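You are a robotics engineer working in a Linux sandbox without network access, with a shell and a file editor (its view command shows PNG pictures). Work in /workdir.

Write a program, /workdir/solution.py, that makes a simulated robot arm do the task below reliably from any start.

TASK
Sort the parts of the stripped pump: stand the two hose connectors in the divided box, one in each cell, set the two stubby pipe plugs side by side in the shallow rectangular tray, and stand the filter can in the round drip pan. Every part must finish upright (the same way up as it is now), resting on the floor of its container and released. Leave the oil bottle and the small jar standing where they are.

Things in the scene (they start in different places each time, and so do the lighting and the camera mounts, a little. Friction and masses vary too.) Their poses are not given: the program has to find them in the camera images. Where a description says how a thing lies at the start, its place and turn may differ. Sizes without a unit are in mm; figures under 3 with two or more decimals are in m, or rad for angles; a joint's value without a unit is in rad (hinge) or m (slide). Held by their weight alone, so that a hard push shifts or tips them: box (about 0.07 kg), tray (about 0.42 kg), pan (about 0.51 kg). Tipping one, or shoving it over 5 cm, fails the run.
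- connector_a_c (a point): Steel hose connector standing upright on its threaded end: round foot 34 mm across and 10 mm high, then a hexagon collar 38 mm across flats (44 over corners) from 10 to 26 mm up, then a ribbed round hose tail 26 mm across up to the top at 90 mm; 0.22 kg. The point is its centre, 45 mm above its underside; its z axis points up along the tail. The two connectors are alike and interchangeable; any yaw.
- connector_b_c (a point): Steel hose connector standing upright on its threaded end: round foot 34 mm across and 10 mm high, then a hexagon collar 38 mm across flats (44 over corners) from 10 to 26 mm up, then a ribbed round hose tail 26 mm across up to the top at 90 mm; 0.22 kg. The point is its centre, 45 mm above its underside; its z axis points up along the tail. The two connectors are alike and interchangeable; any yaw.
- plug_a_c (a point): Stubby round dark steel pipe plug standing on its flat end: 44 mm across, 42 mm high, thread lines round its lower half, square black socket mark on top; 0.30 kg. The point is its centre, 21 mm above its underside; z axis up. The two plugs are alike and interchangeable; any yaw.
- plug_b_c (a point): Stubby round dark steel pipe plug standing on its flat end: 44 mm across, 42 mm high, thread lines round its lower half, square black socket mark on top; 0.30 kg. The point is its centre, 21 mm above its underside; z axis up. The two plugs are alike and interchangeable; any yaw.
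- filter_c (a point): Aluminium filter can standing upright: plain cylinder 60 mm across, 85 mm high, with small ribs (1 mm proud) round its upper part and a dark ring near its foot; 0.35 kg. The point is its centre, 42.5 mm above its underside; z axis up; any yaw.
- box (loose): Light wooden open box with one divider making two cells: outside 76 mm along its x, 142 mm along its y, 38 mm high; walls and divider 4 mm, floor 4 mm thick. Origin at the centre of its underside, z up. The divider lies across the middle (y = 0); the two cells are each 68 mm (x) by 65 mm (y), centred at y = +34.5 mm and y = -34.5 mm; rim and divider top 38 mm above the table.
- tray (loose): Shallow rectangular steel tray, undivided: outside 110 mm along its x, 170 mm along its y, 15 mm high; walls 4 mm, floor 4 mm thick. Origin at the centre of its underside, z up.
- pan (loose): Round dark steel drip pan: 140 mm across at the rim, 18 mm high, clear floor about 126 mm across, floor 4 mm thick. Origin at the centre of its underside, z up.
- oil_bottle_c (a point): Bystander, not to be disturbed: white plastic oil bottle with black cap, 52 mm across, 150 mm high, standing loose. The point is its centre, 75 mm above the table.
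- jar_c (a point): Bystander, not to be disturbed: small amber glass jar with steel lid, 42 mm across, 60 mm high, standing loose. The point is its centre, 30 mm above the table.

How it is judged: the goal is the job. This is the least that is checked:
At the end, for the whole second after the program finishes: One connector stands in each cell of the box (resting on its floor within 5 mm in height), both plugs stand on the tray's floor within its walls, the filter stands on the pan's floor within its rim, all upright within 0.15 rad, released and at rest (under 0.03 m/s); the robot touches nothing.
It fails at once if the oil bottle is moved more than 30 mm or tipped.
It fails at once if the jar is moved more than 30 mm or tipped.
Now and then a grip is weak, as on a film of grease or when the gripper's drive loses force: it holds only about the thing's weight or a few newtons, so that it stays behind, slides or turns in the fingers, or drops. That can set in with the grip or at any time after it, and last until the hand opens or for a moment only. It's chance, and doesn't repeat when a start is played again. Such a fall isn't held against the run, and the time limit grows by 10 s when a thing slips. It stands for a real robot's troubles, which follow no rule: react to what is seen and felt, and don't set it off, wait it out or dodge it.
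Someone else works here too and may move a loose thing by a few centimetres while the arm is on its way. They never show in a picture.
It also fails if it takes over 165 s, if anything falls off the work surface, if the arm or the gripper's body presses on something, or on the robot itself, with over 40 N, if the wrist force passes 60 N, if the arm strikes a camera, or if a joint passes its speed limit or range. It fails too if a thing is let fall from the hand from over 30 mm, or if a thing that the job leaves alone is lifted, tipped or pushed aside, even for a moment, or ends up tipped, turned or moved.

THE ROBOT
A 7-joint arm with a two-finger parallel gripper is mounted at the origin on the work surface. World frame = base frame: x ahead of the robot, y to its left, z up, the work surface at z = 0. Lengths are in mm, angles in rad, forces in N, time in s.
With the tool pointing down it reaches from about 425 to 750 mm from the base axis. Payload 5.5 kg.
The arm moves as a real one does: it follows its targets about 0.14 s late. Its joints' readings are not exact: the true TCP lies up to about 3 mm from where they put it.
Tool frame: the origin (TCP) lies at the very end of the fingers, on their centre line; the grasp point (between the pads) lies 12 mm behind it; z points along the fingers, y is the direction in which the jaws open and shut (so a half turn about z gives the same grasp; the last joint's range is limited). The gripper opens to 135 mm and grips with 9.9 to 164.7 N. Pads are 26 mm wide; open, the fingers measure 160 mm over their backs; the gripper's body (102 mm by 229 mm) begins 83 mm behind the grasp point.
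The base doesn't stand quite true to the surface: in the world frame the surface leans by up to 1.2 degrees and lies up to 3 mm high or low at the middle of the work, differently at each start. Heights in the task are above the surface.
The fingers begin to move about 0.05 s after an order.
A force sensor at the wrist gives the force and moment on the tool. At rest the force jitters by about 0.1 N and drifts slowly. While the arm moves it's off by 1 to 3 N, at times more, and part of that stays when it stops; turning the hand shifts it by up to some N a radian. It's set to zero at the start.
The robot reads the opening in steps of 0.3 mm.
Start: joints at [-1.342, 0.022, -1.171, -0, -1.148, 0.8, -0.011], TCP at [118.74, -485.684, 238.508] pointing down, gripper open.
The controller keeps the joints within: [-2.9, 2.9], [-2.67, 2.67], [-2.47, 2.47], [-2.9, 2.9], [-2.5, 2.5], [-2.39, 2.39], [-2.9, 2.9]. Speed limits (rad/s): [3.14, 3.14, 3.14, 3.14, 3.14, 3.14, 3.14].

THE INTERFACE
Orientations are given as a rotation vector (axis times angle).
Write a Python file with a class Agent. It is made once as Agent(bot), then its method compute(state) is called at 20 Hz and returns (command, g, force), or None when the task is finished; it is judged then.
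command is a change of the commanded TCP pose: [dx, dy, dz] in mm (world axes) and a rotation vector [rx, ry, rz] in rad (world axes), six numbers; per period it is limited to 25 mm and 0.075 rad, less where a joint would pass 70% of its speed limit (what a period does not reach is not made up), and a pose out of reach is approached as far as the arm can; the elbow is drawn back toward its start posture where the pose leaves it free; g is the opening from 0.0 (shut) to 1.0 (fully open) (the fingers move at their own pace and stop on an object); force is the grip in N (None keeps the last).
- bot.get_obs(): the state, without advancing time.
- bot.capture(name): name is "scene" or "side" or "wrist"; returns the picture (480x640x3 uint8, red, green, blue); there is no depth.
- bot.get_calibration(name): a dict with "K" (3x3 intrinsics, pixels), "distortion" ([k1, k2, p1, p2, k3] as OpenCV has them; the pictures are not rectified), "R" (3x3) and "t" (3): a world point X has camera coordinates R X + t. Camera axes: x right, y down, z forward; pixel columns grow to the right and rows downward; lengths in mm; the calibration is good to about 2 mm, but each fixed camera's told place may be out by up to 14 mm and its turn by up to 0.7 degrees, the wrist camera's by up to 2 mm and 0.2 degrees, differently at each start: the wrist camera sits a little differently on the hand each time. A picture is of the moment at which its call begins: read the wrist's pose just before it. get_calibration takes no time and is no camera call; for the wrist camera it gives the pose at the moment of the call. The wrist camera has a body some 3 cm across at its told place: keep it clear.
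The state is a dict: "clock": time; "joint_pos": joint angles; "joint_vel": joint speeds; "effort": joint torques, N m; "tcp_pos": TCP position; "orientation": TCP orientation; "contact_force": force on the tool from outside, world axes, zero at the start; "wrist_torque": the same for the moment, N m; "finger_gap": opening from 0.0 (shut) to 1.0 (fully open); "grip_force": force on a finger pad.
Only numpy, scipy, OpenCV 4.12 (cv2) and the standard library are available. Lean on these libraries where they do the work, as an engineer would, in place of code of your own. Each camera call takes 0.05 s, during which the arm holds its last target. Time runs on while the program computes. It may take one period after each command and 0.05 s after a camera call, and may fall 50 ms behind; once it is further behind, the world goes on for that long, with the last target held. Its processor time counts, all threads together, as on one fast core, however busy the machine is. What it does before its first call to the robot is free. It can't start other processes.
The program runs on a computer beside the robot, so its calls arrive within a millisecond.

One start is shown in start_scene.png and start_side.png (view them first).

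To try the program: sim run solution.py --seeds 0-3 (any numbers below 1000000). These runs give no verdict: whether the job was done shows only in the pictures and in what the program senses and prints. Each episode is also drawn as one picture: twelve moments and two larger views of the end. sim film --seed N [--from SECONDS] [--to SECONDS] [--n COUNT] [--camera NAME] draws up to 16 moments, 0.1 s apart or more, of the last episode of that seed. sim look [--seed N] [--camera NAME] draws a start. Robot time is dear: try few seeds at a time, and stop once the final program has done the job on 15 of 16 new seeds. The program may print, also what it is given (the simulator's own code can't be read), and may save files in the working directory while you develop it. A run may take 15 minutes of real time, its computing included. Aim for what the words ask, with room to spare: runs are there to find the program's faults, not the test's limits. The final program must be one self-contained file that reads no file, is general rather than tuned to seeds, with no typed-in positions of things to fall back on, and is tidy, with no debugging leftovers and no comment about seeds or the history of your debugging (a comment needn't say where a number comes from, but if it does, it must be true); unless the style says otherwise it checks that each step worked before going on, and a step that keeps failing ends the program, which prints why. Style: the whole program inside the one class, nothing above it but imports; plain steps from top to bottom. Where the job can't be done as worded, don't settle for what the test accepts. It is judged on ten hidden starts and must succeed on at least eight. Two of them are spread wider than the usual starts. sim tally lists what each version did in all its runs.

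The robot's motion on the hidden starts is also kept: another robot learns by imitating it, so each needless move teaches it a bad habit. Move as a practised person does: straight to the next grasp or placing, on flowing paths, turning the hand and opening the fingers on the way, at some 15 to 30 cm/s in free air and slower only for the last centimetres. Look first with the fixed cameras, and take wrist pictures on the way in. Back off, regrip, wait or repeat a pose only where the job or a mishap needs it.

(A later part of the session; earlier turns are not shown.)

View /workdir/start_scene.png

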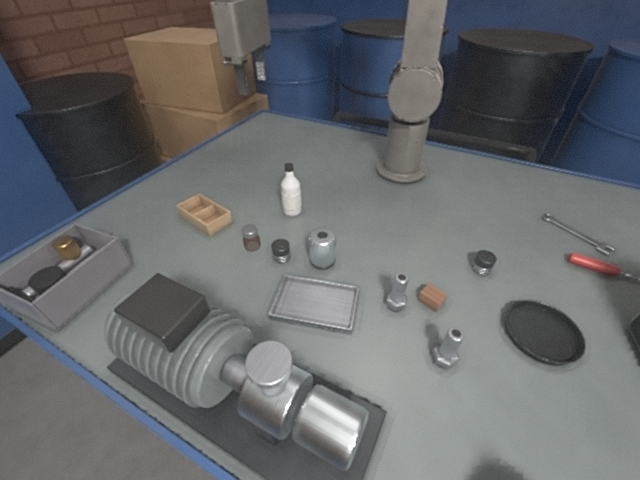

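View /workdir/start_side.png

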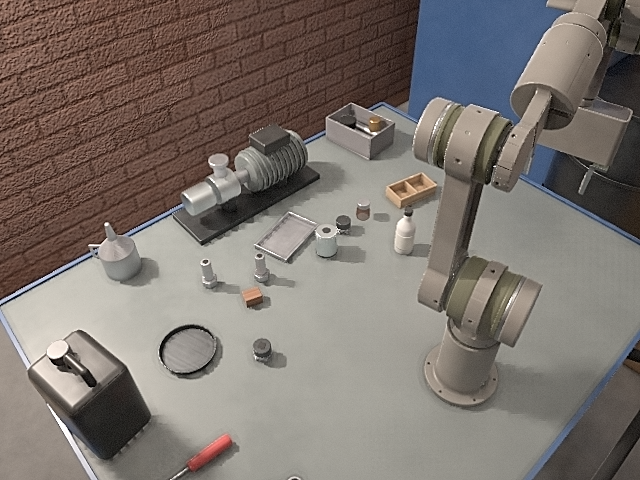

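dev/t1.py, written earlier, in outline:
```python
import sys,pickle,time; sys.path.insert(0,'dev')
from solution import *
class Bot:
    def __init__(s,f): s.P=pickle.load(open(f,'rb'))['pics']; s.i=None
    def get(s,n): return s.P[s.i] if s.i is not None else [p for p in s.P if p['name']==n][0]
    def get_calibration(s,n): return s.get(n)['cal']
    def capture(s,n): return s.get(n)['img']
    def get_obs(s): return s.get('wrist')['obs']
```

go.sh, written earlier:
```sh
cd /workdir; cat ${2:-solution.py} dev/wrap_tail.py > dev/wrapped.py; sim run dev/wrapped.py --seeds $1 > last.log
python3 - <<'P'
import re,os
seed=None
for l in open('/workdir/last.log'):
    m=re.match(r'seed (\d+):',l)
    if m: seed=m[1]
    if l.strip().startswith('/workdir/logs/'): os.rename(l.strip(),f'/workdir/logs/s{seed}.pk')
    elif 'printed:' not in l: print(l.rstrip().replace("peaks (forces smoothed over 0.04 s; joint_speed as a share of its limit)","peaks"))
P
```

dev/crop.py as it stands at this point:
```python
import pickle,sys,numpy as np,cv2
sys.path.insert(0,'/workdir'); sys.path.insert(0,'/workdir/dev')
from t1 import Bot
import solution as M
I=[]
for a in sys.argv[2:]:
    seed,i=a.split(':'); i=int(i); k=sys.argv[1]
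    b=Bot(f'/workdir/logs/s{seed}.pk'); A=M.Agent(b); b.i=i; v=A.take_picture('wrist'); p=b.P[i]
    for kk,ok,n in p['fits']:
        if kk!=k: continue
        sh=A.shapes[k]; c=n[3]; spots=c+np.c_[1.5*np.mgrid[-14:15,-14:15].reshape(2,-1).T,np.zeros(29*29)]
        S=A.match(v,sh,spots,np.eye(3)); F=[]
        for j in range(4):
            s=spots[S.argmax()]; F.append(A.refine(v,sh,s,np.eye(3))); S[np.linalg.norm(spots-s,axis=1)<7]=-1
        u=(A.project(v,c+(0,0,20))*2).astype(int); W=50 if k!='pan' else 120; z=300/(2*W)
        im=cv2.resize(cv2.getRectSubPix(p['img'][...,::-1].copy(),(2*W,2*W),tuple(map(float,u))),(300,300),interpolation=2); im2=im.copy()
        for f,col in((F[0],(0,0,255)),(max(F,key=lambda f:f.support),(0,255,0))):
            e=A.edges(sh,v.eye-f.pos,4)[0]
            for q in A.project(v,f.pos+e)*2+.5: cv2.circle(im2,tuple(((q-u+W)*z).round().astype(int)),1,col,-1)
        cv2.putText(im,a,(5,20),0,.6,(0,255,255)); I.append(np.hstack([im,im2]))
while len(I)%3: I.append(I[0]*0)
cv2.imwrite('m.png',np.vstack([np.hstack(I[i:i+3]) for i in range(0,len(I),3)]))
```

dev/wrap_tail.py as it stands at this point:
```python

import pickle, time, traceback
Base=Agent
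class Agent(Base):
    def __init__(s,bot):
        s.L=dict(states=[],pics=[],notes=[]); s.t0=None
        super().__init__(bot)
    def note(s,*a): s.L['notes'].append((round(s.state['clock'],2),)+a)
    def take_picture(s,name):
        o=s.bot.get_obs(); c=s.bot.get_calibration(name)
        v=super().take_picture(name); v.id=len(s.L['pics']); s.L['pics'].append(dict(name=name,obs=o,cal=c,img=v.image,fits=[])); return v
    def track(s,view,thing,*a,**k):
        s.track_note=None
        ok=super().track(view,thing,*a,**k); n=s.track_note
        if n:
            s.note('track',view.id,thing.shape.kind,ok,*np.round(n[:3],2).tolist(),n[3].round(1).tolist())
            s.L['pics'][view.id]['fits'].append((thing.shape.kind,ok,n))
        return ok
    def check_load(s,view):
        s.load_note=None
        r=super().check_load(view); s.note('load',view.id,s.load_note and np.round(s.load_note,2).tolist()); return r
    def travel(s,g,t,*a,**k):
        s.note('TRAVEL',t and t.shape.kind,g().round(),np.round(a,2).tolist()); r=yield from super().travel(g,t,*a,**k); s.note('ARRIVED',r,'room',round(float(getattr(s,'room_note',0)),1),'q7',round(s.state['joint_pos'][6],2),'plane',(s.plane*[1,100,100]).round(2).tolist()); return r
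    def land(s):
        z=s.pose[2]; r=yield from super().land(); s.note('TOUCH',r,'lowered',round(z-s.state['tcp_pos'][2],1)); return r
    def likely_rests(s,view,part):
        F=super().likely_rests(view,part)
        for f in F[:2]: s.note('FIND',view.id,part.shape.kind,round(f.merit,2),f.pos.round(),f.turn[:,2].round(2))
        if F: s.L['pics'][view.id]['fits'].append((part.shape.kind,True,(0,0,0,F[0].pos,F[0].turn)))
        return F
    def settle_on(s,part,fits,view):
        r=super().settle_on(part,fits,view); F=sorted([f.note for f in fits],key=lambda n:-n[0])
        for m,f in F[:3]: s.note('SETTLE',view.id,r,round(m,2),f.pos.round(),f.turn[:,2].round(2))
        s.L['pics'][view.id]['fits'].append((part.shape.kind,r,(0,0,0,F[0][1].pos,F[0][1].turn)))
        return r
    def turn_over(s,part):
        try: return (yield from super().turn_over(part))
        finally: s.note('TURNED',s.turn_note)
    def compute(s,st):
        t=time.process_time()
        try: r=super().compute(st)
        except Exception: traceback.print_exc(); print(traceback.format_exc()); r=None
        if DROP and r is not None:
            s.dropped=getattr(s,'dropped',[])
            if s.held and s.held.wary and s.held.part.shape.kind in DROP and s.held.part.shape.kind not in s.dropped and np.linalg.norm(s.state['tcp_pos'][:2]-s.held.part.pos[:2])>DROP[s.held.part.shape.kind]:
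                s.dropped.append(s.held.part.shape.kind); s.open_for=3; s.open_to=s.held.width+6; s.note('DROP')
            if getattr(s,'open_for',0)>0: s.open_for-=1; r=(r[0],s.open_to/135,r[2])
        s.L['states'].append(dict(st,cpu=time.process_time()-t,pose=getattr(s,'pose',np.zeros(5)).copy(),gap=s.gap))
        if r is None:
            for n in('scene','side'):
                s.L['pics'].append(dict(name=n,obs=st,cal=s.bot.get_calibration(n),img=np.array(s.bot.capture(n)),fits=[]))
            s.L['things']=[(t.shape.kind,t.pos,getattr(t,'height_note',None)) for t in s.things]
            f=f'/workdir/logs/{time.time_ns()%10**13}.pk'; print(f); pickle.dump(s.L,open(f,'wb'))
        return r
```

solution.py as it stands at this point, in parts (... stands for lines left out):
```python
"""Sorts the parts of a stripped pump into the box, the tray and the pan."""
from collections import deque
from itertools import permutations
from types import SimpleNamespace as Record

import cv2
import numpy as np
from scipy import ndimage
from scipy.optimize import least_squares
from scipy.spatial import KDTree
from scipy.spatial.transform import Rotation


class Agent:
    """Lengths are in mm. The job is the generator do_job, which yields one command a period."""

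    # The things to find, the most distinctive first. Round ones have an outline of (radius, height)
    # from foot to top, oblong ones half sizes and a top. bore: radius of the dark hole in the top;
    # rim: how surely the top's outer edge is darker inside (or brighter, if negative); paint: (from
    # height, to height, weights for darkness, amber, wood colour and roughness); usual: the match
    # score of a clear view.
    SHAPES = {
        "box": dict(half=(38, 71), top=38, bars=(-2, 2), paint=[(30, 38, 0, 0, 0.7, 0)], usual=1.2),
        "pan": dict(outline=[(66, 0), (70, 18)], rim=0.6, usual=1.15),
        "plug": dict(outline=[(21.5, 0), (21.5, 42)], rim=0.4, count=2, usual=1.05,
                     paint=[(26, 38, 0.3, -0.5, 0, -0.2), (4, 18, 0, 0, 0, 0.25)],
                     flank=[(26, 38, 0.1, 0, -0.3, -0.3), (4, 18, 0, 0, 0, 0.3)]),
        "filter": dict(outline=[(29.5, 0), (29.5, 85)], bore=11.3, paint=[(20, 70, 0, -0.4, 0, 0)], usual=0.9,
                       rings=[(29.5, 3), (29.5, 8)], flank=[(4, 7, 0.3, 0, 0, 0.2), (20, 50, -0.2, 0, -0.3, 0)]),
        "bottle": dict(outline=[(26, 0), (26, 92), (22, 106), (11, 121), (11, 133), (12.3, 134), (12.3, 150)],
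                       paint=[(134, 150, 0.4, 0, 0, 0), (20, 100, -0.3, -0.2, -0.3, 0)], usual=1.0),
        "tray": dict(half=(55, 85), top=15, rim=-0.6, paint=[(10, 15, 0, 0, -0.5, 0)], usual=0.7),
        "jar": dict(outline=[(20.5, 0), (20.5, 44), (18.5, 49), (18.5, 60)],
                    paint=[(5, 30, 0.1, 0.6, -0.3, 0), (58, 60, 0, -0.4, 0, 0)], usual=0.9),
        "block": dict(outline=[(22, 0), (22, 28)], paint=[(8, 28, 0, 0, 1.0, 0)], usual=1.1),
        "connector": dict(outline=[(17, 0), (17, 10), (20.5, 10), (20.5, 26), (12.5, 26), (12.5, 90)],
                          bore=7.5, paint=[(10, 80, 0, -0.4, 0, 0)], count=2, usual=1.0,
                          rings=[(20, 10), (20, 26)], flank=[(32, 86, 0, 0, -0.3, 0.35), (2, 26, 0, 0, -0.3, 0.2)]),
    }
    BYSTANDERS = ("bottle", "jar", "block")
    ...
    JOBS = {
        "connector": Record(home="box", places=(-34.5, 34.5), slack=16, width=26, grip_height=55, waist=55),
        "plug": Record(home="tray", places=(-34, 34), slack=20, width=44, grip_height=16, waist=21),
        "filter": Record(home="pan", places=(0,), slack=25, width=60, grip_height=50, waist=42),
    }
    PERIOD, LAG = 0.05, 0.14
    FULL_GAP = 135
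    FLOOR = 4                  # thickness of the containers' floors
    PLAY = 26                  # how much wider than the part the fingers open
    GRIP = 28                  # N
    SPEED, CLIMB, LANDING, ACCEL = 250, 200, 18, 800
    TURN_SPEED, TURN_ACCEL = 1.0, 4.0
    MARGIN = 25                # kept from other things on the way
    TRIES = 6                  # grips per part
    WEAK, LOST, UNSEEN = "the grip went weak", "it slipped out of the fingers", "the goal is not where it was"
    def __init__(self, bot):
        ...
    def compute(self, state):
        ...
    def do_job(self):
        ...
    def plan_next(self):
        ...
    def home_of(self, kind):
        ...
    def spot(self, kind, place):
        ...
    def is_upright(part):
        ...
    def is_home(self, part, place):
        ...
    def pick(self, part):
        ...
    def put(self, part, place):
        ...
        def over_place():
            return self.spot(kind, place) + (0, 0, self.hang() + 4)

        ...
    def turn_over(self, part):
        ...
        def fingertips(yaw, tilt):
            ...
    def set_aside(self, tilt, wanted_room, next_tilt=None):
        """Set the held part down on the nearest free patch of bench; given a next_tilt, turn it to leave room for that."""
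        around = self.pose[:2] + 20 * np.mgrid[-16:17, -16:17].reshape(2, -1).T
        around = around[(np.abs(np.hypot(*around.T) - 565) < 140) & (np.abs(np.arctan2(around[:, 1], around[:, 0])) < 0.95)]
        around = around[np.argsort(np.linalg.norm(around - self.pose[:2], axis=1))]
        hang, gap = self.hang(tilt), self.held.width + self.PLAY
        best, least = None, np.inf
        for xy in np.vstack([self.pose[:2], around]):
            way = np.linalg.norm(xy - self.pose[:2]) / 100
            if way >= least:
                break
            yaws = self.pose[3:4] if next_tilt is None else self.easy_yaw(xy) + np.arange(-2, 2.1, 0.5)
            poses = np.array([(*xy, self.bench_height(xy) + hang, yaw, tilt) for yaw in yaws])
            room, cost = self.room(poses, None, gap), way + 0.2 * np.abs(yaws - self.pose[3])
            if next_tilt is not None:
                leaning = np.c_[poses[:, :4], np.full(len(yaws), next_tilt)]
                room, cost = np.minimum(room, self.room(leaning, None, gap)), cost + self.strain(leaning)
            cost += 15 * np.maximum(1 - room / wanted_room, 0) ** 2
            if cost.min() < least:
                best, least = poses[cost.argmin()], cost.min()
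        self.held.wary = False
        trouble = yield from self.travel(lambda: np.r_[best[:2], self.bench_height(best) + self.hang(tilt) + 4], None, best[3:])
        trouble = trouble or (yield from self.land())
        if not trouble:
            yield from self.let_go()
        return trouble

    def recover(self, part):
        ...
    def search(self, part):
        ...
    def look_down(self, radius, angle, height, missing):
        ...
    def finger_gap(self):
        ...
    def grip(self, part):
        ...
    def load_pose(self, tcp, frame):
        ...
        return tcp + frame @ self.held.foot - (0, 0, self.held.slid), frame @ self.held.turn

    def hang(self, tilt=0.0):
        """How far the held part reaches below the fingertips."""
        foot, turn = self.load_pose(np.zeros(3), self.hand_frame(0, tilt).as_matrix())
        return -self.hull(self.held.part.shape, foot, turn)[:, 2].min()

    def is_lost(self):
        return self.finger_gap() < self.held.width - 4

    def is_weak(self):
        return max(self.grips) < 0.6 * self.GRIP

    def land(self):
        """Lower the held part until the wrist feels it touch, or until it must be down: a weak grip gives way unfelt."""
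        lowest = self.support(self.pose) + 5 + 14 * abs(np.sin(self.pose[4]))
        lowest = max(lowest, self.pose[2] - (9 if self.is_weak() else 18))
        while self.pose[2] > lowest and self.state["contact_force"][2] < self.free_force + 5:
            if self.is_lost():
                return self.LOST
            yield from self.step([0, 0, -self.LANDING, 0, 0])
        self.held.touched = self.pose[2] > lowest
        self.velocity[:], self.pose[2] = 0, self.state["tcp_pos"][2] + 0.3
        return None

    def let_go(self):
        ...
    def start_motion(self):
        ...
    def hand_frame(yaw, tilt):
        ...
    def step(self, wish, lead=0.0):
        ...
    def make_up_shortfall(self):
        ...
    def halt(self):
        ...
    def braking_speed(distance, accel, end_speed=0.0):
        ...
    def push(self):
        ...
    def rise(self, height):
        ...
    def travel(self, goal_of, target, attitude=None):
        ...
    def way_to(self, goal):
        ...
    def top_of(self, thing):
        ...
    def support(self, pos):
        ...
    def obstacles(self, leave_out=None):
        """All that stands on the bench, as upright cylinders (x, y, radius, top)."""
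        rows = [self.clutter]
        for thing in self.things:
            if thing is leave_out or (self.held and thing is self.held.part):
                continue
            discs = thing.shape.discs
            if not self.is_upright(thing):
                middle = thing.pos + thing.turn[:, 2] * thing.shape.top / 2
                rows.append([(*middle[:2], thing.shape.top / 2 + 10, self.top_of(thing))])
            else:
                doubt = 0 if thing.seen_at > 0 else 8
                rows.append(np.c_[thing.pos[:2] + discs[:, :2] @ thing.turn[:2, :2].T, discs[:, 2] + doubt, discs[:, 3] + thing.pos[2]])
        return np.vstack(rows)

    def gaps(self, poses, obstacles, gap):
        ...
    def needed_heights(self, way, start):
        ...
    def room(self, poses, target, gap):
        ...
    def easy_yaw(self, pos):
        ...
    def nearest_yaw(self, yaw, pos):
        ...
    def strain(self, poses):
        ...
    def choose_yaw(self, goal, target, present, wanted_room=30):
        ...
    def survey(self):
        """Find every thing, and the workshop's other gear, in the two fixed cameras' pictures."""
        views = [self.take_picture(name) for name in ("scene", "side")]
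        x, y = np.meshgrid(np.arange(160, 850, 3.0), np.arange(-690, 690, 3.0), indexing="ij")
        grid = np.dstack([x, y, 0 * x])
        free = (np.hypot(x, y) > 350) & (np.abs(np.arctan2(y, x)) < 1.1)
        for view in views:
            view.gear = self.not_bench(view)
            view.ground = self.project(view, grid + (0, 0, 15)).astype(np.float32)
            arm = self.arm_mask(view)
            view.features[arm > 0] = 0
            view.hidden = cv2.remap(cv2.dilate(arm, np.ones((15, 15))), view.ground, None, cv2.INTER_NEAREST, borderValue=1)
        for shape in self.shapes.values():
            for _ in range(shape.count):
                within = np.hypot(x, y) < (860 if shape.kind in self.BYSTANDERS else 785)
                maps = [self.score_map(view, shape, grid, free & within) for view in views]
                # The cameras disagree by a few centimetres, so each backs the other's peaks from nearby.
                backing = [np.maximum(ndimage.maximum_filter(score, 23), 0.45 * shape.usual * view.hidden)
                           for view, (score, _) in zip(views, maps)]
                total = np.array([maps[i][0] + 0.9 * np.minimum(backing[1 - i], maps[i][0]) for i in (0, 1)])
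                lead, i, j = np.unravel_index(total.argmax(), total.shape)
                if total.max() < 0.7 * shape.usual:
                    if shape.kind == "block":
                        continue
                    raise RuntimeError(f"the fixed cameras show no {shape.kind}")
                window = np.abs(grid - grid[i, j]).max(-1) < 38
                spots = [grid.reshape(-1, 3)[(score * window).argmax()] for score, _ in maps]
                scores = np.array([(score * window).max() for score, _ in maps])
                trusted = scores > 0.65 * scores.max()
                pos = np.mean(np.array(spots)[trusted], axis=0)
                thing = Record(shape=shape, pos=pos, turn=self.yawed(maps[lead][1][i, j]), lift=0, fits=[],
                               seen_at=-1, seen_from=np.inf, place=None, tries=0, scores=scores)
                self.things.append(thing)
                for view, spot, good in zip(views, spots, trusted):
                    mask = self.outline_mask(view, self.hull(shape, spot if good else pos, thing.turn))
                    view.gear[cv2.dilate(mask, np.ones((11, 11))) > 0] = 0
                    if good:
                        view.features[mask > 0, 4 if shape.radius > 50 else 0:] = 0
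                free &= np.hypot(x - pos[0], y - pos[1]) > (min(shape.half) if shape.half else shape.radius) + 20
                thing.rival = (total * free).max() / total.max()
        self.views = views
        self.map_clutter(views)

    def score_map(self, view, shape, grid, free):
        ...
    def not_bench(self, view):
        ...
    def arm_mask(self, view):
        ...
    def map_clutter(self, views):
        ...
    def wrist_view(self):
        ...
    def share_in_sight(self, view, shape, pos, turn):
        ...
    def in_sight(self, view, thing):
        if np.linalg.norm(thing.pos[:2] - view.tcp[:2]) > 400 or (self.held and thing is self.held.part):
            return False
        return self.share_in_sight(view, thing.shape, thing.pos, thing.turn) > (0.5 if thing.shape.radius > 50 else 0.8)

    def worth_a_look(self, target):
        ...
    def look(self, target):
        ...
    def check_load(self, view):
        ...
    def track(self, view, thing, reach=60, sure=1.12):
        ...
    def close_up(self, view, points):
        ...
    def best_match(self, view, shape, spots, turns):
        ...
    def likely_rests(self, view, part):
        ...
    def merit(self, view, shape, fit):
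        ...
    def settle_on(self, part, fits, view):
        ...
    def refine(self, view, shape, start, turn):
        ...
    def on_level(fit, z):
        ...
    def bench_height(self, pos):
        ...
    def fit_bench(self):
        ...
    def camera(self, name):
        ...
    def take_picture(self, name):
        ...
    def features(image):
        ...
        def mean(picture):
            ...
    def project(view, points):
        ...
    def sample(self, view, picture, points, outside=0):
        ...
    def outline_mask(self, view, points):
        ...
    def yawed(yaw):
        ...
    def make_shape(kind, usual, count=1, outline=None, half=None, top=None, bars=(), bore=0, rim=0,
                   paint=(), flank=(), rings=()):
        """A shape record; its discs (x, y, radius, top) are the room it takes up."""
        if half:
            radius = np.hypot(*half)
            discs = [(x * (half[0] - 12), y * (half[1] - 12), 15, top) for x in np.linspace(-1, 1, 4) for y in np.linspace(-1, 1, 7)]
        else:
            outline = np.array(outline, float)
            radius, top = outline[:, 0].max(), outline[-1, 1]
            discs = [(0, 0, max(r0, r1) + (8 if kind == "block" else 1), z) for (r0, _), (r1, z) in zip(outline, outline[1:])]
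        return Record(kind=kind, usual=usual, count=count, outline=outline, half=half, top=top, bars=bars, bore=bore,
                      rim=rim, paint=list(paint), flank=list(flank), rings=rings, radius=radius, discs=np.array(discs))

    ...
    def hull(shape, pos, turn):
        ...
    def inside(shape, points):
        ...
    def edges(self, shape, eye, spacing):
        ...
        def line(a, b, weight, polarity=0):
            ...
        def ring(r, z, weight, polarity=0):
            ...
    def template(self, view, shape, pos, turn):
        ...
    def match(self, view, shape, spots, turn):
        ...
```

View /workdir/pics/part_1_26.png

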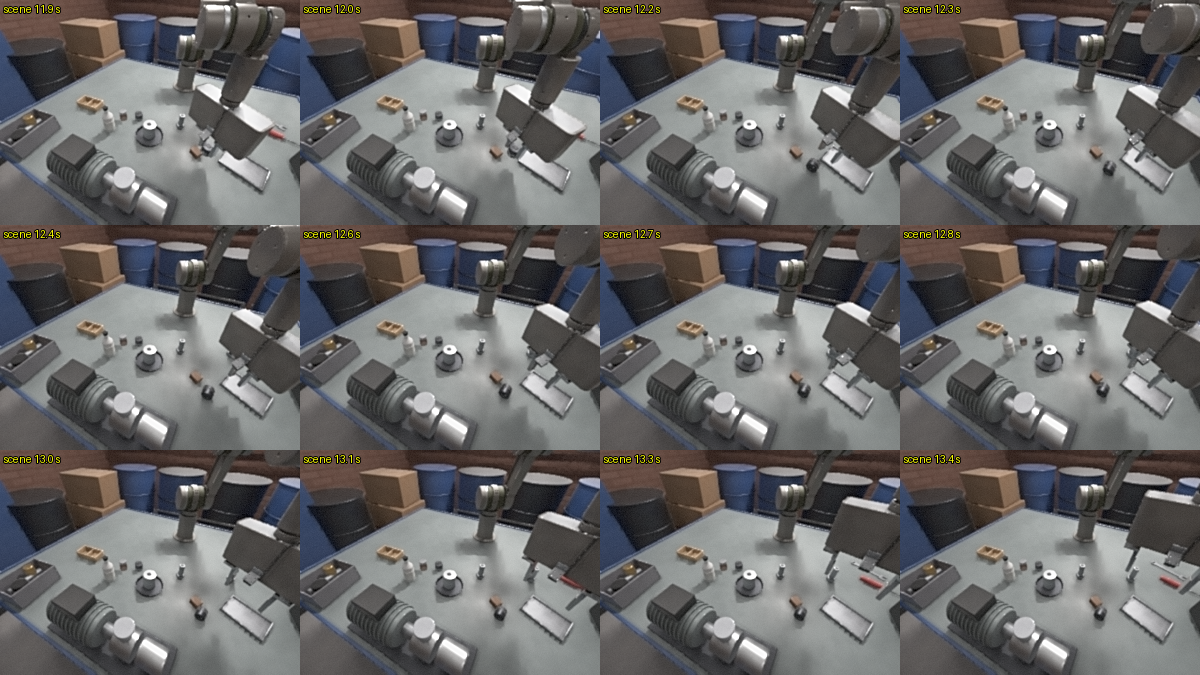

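```bash
cd /workdir && cp solution.py dev/v2.py && python3 - <<'E'
exec(open('dev/ed.py').read())
import re
s=re.sub(r'\n +(self\.(turn|room|load|track)_note|thing\.height_note|first\.note|thing\.rival|self\.views|self\.hmap) = [^\n]*','',s)
rep(", tries=0, scores=scores)",", tries=0)")
rep('"""Sorts the parts of a stripped pump into the box, the tray and the pan."""\n','')
rep('''    """Lengths are in mm. The job is the generator do_job, which yields one command a period."""''','''    """Sorts the parts of a stripped pump into the box, the tray and the pan.

    The fixed cameras find everything once; wrist pictures taken on the way correct each grip and each
    placing. The job is the generator do_job, which yields one command a period. Lengths are in mm.
    """''')
rep('''roughness); usual: the match
    # score of a clear view.''','''roughness); flank and rings:
    # more paint and edges for a side view; bars: the divider's edges; usual: a clear view's match score.''')
rep("self.hang() + 4)","self.hang() + 5)")
rep("self.hang(tilt) + 4]","self.hang(tilt) + 5]")
rep("(9 if self.is_weak() else 18)","(10 if self.is_weak() else 19)")
save()
E
awk 'length>120{print NR": "$0}' solution.py; grep -n "note\|seed\|debug" solution.py; python3 -m pyflakes solution.py 2>&1 | head
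```

```text
136:         return self.is_upright(part) and np.linalg.norm(part.pos[:2] - self.spot(kind, place)[:2]) < self.JOBS[kind].slack
157:             view = yield from self.look_down(np.hypot(*home.pos[:2]) + 70, np.arctan2(home.pos[1], home.pos[0]), 240, home)
199:         poses = np.array([np.r_[fingertips(yaw, tilt), self.nearest_yaw(yaw, part.pos), tilt] for yaw, tilt, *_ in options])
220:         """Set the held part down on the nearest free patch of bench; given a next_tilt, turn it to leave room for that."""
222:         around = around[(np.abs(np.hypot(*around.T) - 565) < 140) & (np.abs(np.arctan2(around[:, 1], around[:, 0])) < 0.95)]
240:         trouble = yield from self.travel(lambda: np.r_[best[:2], self.bench_height(best) + self.hang(tilt) + 5], None, best[3:])
278:             view = yield from self.look_down(np.hypot(x, y), np.arctan2(y, x) - np.copysign(130, y) / np.hypot(x, y), 190, part)
281:                 part.place = next((p for p in self.JOBS[part.shape.kind].places if p not in taken and self.is_home(part, p)), None)
338:         """Lower the held part until the wrist feels it touch, or until it must be down: a weak grip gives way unfelt."""
386:         dt = np.clip(now - self.clock, self.PERIOD, 2 * self.PERIOD) if now - self.clock < 4 * self.PERIOD else self.PERIOD
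436:             yield from self.step([0, 0, min(self.CLIMB, self.braking_speed(height + 30 - self.pose[2], self.ACCEL)), 0, 0])
461:             confirmed = attitude is not None or (target.seen_at > max(began, self.last_look - 0.5) and target.seen_from < 60)
510:             look_next = self.clock - self.last_look > 0.25 and self.worth_a_look(target) and (self.pose[2] > hover - 12 or not confirmed)
530:         within = any(self.inside(t.shape, (np.r_[pos[:2], t.pos[2] + 1] - t.pos) @ t.turn) for t in self.things if t.shape.radius > 50)
545:                 rows.append(np.c_[thing.pos[:2] + discs[:, :2] @ thing.turn[:2, :2].T, discs[:, 2] + doubt, discs[:, 3] + thing.pos[2]])
551:         boxes = [(-14, 14, gap / 2 + 14, 0, 35), (-22, 22, gap / 2 + 56, 68, 95), (-51, 51, 115, 95, 140), (50, 115, 30, 165, 225)]
553:             boxes += [(-14, 14, gap / 2 + 16, 35, 68), (-51, 51, 115, 140, 200), (-51, 51, 115, 200, 280), (-65, 65, 65, 280, 400)]
572:         """The TCP height needed at each pose; what stands close beside the start or the goal may be passed as closely."""
595:         return (np.maximum(np.abs(np.hypot(*wrist.T) - 540) - 100, 0) / 70) ** 2 + 0.2 * twist ** 2 + 20 * (np.abs(twist) > 2.1)
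603:         cost = 9 * np.maximum(1 - room / wanted_room, 0) ** 2 + np.abs(yaws - present) + 0.25 * (yaws - self.easy_yaw(goal)) ** 2
619:             view.hidden = cv2.remap(cv2.dilate(arm, np.ones((15, 15))), view.ground, None, cv2.INTER_NEAREST, borderValue=1)
679:         return cv2.morphologyEx(view.gear, cv2.MORPH_OPEN, np.ones((17, 17))) & self.outline_mask(view, np.array(column))
727:         if np.linalg.norm(target.pos[:2] - view.tcp[:2]) < 40 or self.in_sight(view, target) or (self.held and self.held.shaken):
748:         scores = self.match(Record(**{**vars(view), "features": view.unmasked}), held.part.shape, spots, turn) - 0.01 * across ** 2
758:             if other is not thing and (other.shape.radius > 50) == (shape.radius > 50) and not (self.held and other is self.held.part):
787:         thing.seen_at, thing.seen_from = view.time, np.linalg.norm((pos + fit.turn[:, 2] * shape.top / 2 - view.tcp)[:2])
874:         """Pull a shape's edges onto the sharp edges of the full picture. Returns the pose, its covariance and merits."""
880:             points, tangents, weights, polarity = self.edges(shape, turn.T @ (view.eye - centre) + middle, 5 if shape.radius > 50 else 3)
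882:             axes = 0.01 * np.array([np.array([0, 0, 1]) * (leaning or bool(shape.half)), np.cross((0, 0, 1), turn[:, 2]) * leaning])
890:             profile = cv2.remap(view.sharp, across.astype(np.float32), None, cv2.INTER_LINEAR, borderMode=cv2.BORDER_REPLICATE)
892:             slope = np.where(np.abs(polarity[:, None]) > 0.5, (slope.mean(2) * np.sign(polarity[:, None])).clip(0), np.abs(slope).mean(2))
901:             trust = weights * (merit.max(1) > 0) * peak ** 2 / (peak ** 2 + 0.03 ** 2) / (1 + (error / tolerance) ** 2) ** 2
911:         return Record(pos=pos, turn=turn, covariance=covariance, share=share, support=share * trust.sum() / max(weights.sum(), 1),
923:         """Fit the bench's plane to the things' measured heights and to the landings felt, and stand the things on it."""
934:         self.plane = least_squares(lambda plane: rows[:, :3] @ plane - rows[:, 3], self.plane, lambda plane: rows[:, :3],
951:         view.features = self.features(cv2.resize(view.image, None, fx=view.scale, fy=view.scale, interpolation=cv2.INTER_AREA))
960:         """Per pixel: edge direction as a doubled angle (2), signed gradient (2), darkness, amber, wood colour, roughness."""
973:         return cv2.merge([(xx - yy) / weak, 2 * xy / weak, mean(gx) / strong, mean(gy) / strong, dark, amber, wood, (xx + yy) / strong ** 2])
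985:         return cv2.remap(picture, self.project(view, points).astype(np.float32), None, cv2.INTER_NEAREST, borderValue=outside)
1003:             discs = [(x * (half[0] - 12), y * (half[1] - 12), 15, top) for x in np.linspace(-1, 1, 4) for y in np.linspace(-1, 1, 7)]
1007:             discs = [(0, 0, max(r0, r1) + (8 if kind == "block" else 1), z) for (r0, _), (r1, z) in zip(outline, outline[1:])]
1015:             points = [(i * shape.half[0], j * shape.half[1], z) for i in (-1, 1) for j in (-1, 1) for z in (0, shape.top)]
1036:             pieces.append(np.hstack([a + (np.arange(n)[:, None] + 0.5) / n * (b - a), np.tile([*(b - a) / length, weight, polarity], (n, 1))]))
1040:             pieces.append(np.transpose(np.broadcast_arrays(r * np.cos(a), r * np.sin(a), z, -np.sin(a), np.cos(a), 0, weight, polarity)))
1064:         edge = edge[~self.inside(shape, edge[:, :3] + np.array([2, 5, 10, 20, 35, 50, 70])[:, None, None] * sight).any(0)]
1082:                 xy = (0.85 if abs(turn[2, 2]) > 0.98 else 0.97) * np.interp(z, shape.outline[:, 1], shape.outline[:, 0])[:, None] * np.c_[np.cos(a), np.sin(a)]
1093:         patterns = (self.project(view, probes[:, None] + points) - self.project(view, probes)[:, None]).astype(np.float32)
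1094:         shifts = np.einsum("sk,kp->sp", (spots - middle).astype(np.float32), (patterns[1:] - patterns[0]).reshape(3, -1))
```

```bash
cd /workdir && python3 - <<'E'
exec(open('dev/ed.py').read())
import re
s=s.replace("shape.radius > 50","shape.container")
rep("(other.shape.container) == (shape.container)","other.shape.container == shape.container")
rep("radius=radius, discs=np.array(discs))","radius=radius,\n                      discs=np.array(discs), container=kind in (\"box\", \"tray\", \"pan\"))")
L=s.split('\n')
def line(start,new):
    i=[k for k,l in enumerate(L) if l.strip().startswith(start)]; assert len(i)==1,(start,i)
    ind=L[i[0]][:len(L[i[0]])-len(L[i[0]].lstrip())]
    L[i[0]]='\n'.join(ind+x if x else '' for x in new.split('\n'))
line("return self.is_upright(part) and np.linalg","off = np.linalg.norm(part.pos[:2] - self.spot(kind, place)[:2])\nreturn self.is_upright(part) and off < self.JOBS[kind].slack")
line("view = yield from self.look_down(np.hypot(*home","x, y = home.pos[:2]\nview = yield from self.look_down(np.hypot(x, y) + 70, np.arctan2(y, x), 240, home)")
line("poses = np.array([np.r_[fingertips","poses = np.array([np.r_[fingertips(yaw, tilt), self.nearest_yaw(yaw, part.pos), tilt]\n                  for yaw, tilt, *_ in options])")
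line('"""Set the held part down on the nearest','"""Set the held part down on the nearest free patch of bench, turned to leave room for a next_tilt."""')
line("around = around[(np.abs(np.hypot","x, y = around.T\naround = around[(np.abs(np.hypot(x, y) - 565) < 140) & (np.abs(np.arctan2(y, x)) < 0.95)]")
line("trouble = yield from self.travel(lambda: np.r_[best","trouble = yield from self.travel(lambda: np.r_[best[:2], self.bench_height(best) + self.hang(tilt) + 5],\n                                 None, best[3:])")
line("view = yield from self.look_down(np.hypot(x, y), np","aside = np.copysign(130, y) / np.hypot(x, y)\nview = yield from self.look_down(np.hypot(x, y), np.arctan2(y, x) - aside, 190, part)")
line("part.place = next((p for","places = [p for p in self.JOBS[part.shape.kind].places if p not in taken]\npart.place = next((p for p in places if self.is_home(part, p)), None)")
line('"""Lower the held part until','"""Lower the held part until the wrist feels it touch, or until it must be down: a weak grip feels nothing."""')
line("dt = np.clip(now - self.clock","passed = now - self.clock\ndt = np.clip(passed, self.PERIOD, 2 * self.PERIOD) if passed < 4 * self.PERIOD else self.PERIOD")
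line("yield from self.step([0, 0, min(self.CLIMB","speed = min(self.CLIMB, self.braking_speed(height + 30 - self.pose[2], self.ACCEL))\nyield from self.step([0, 0, speed, 0, 0])")
line("confirmed = attitude is not None","confirmed = attitude is not None or (target.seen_at > max(began, self.last_look - 0.5)\n                                     and target.seen_from < 60)")
line("look_next = self.clock - self.last_look","look_next = (self.clock - self.last_look > 0.25 and self.worth_a_look(target)\n             and (self.pose[2] > hover - 12 or not confirmed))")
line("within = any(self.inside","within = any(self.inside(t.shape, (np.r_[pos[:2], t.pos[2] + 1] - t.pos) @ t.turn)\n             for t in self.things if t.shape.container)")
line("rows.append(np.c_[thing.pos[:2] + discs","centres = thing.pos[:2] + discs[:, :2] @ thing.turn[:2, :2].T\nrows.append(np.c_[centres, discs[:, 2] + doubt, discs[:, 3] + thing.pos[2]])")
line("boxes = [(-14, 14","boxes = [(-14, 14, gap / 2 + 14, 0, 35), (-22, 22, gap / 2 + 56, 68, 95),\n         (-51, 51, 115, 95, 140), (50, 115, 30, 165, 225)]")
line("boxes += [(-14, 14","boxes += [(-14, 14, gap / 2 + 16, 35, 68), (-51, 51, 115, 140, 200),\n          (-51, 51, 115, 200, 280), (-65, 65, 65, 280, 400)]")
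line('"""The TCP height needed at each','"""The TCP height needed at each pose; what stands close by the start or the goal may be passed as closely."""')
line("return (np.maximum(np.abs(np.hypot(*wrist.T)","stretch = np.maximum(np.abs(np.hypot(*wrist.T) - 540) - 100, 0)\nreturn (stretch / 70) ** 2 + 0.2 * twist ** 2 + 20 * (np.abs(twist) > 2.1)")
line("cost = 9 * np.maximum(1 - room","twist = yaws - self.easy_yaw(goal)\ncost = 9 * np.maximum(1 - room / wanted_room, 0) ** 2 + np.abs(yaws - present) + 0.25 * twist ** 2")
line("view.hidden = cv2.remap","view.hidden = self.sample(view, cv2.dilate(arm, np.ones((15, 15))), grid + (0, 0, 15), outside=1)")
line("return cv2.morphologyEx(view.gear","broad = cv2.morphologyEx(view.gear, cv2.MORPH_OPEN, np.ones((17, 17)))\nreturn broad & self.outline_mask(view, np.array(column))")
line("if np.linalg.norm(target.pos[:2] - view.tcp[:2]) < 40","near = np.linalg.norm(target.pos[:2] - view.tcp[:2]) < 40\nif near or self.in_sight(view, target) or (self.held and self.held.shaken):")
line("scores = self.match(Record(","whole = Record(**{**vars(view), \"features\": view.unmasked})\nscores = self.match(whole, held.part.shape, spots, turn) - 0.01 * across ** 2")
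line("if other is not thing and other","if other is not thing and other.shape.container == shape.container and not self.is_held(other):")
line("thing.seen_at, thing.seen_from =","thing.seen_at = view.time\nthing.seen_from = np.linalg.norm((pos + fit.turn[:, 2] * shape.top / 2 - view.tcp)[:2])")
line('"""Pull a shape','"""Pull a shape\'s edges onto the picture\'s sharp edges. Returns the pose, its covariance and its merits."""')
line("points, tangents, weights, polarity = self.edges(shape, turn.T @ (view.eye - centre)","eye = turn.T @ (view.eye - centre) + middle\npoints, tangents, weights, polarity = self.edges(shape, eye, 5 if shape.container else 3)")
line("axes = 0.01 * np.array","axes = 0.01 * np.array([(0, 0, leaning or bool(shape.half)), np.cross((0, 0, 1), turn[:, 2]) * leaning])")
line("profile = cv2.remap","profile = cv2.remap(view.sharp, across.astype(np.float32), None, cv2.INTER_LINEAR,\n                    borderMode=cv2.BORDER_REPLICATE)")
line("slope = np.where(np.abs(polarity","signed = (slope.mean(2) * np.sign(polarity[:, None])).clip(0)\nslope = np.where(np.abs(polarity[:, None]) > 0.5, signed, np.abs(slope).mean(2))")
line("trust = weights *","contrast = (merit.max(1) > 0) * peak ** 2 / (peak ** 2 + 0.03 ** 2)\ntrust = weights * contrast / (1 + (error / tolerance) ** 2) ** 2")
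line("return Record(pos=pos, turn=turn, cov","return Record(pos=pos, turn=turn, covariance=covariance, share=share,\n              support=share * trust.sum() / max(weights.sum(), 1),")
line('"""Fit the bench','"""Fit the bench\'s plane to the heights seen and the landings felt, and stand the things on it."""')
line("self.plane = least_squares","factors, values = rows[:, :3], rows[:, 3]\nself.plane = least_squares(lambda plane: factors @ plane - values, self.plane, lambda plane: factors,")
line("view.features = self.features(cv2.resize","scaled = cv2.resize(view.image, None, fx=view.scale, fy=view.scale, interpolation=cv2.INTER_AREA)\nview.features = self.features(scaled)")
line('"""Per pixel: edge','"""Per pixel: edge direction as a doubled angle (2), gradient (2), darkness, amber, wood colour, roughness."""')
line("return cv2.merge(","return cv2.merge([(xx - yy) / weak, 2 * xy / weak, mean(gx) / strong, mean(gy) / strong,\n                  dark, amber, wood, (xx + yy) / strong ** 2])")
line("return cv2.remap(picture","pixels = self.project(view, points).astype(np.float32)\nreturn cv2.remap(picture, pixels, None, cv2.INTER_NEAREST, borderValue=outside)")
line("discs = [(x * (half","discs = [(x * (half[0] - 12), y * (half[1] - 12), 15, top)\n         for x in np.linspace(-1, 1, 4) for y in np.linspace(-1, 1, 7)]")
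line("discs = [(0, 0, max","corners = 8 if kind == \"block\" else 1\ndiscs = [(0, 0, max(r0, r1) + corners, z) for (r0, _), (r1, z) in zip(outline, outline[1:])]")
line("points = [(i * shape.half[0]","x, y = shape.half\npoints = [(i * x, j * y, z) for i in (-1, 1) for j in (-1, 1) for z in (0, shape.top)]")
line("pieces.append(np.hstack([a +","points = a + (np.arange(n)[:, None] + 0.5) / n * (b - a)\npieces.append(np.hstack([points, np.tile([*(b - a) / length, weight, polarity], (n, 1))]))")
line("pieces.append(np.transpose(","c, s = np.cos(a), np.sin(a)\npieces.append(np.transpose(np.broadcast_arrays(r * c, r * s, z, -s, c, 0, weight, polarity)))")
line("edge = edge[~self.inside","toward_eye = edge[:, :3] + np.array([2, 5, 10, 20, 35, 50, 70])[:, None, None] * sight\nedge = edge[~self.inside(shape, toward_eye).any(0)]")
line("xy = (0.85 if abs","radius = np.interp(z, shape.outline[:, 1], shape.outline[:, 0])\nxy = (0.85 if abs(turn[2, 2]) > 0.98 else 0.97) * radius[:, None] * np.c_[np.cos(a), np.sin(a)]")
line("patterns = (self.project","patterns = np.float32(self.project(view, probes[:, None] + points) - self.project(view, probes)[:, None])")
line("shifts = np.einsum(\"sk,kp","shifts = np.einsum(\"sk,kp->sp\", np.float32(spots - middle), (patterns[1:] - patterns[0]).reshape(3, -1))")
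s='\n'.join(L)
rep("(self.held and thing is self.held.part)","self.is_held(thing)")
rep("    def is_lost(self):","    def is_held(self, thing):\n        return self.held is not None and thing is self.held.part\n\n    def is_lost(self):")
save()
E
awk 'length>120{print NR": "$0}' solution.py; grep -n "held.part)" solution.py
cat > dev/same.py <<'E'
import sys,numpy as np
sys.path.insert(0,'/workdir'); sys.path.insert(0,'/workdir/dev')
from t1 import Bot
import solution,v2
for seed in (20,26):
    out=[]
    for M in (v2,solution):
        b=Bot(f'/workdir/logs/s{seed}.pk'); A=M.Agent(b); A.survey(); o=[t.pos.copy() for t in A.things]+[A.clutter.sum(0)[:3]]
        for i in range(2,17):
            b.i=i; v=A.take_picture('wrist')
            for t in A.things:
                if A.in_sight(v,t): A.track(v,t); o.append(t.pos.copy())
        o+=[f.pos for f in A.likely_rests(v,[t for t in A.things if t.shape.kind=='plug'][0])]
        out.append(np.array(o))
    print(out[0].shape,out[1].shape,np.abs(out[0]-out[1]).max())
E
python3 dev/same.py
python3 - <<'E'
import re
s=open('/workdir/dev/wrap_tail.py').read()
s=re.sub(r'    def settle_on.*?(?=    def compute)','',s,flags=re.S)
s=re.sub(r'    def track\(.*?(?=    def travel)','''    def track(s,view,thing,*a,**k):
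        ok=super().track(view,thing,*a,**k); f=thing.fits[-1] if ok else None
        s.note('track',view.id,thing.shape.kind,ok,f and np.round([f.score,f.share,f.support,*f.pos],2).tolist())
        s.L['pics'][view.id]['fits'].append((thing.shape.kind,ok,(0,0,0,thing.pos.copy(),thing.turn)))
        return ok
''',s,flags=re.S)
open('/workdir/dev/wrap_tail.py','w').write(s)
E
bash dev/go.sh 30-31 "connector=200"
```

```text
(75, 3) (75, 3) 4.1645783155352945e-08
(81, 3) (81, 3) 2.168934276625123e-08
seed 30: ran (50.62 s, 4.97 s of it while the program computed)
  peaks: {'wrist_N': 17.99, 'joint_speed': 0.46}
    21.2 s, connector: it slipped out of the fingers
    All five parts are put away after 49.2 s.
seed 31: ran (60.4 s, 6.85 s of it while the program computed)
  peaks: {'wrist_N': 19.69, 'joint_speed': 0.63}; upsets: ['connector_a was moved 18 mm at 10.2 s']
    13.1 s, connector: it slipped out of the fingers
    44.0 s, connector: the grip went weak
    All five parts are put away after 59.0 s.
seed 30 drawn, picture: /workdir/pics/film_87_30.png
seed 31 drawn, picture: /workdir/pics/film_87_31.png
2 run
```

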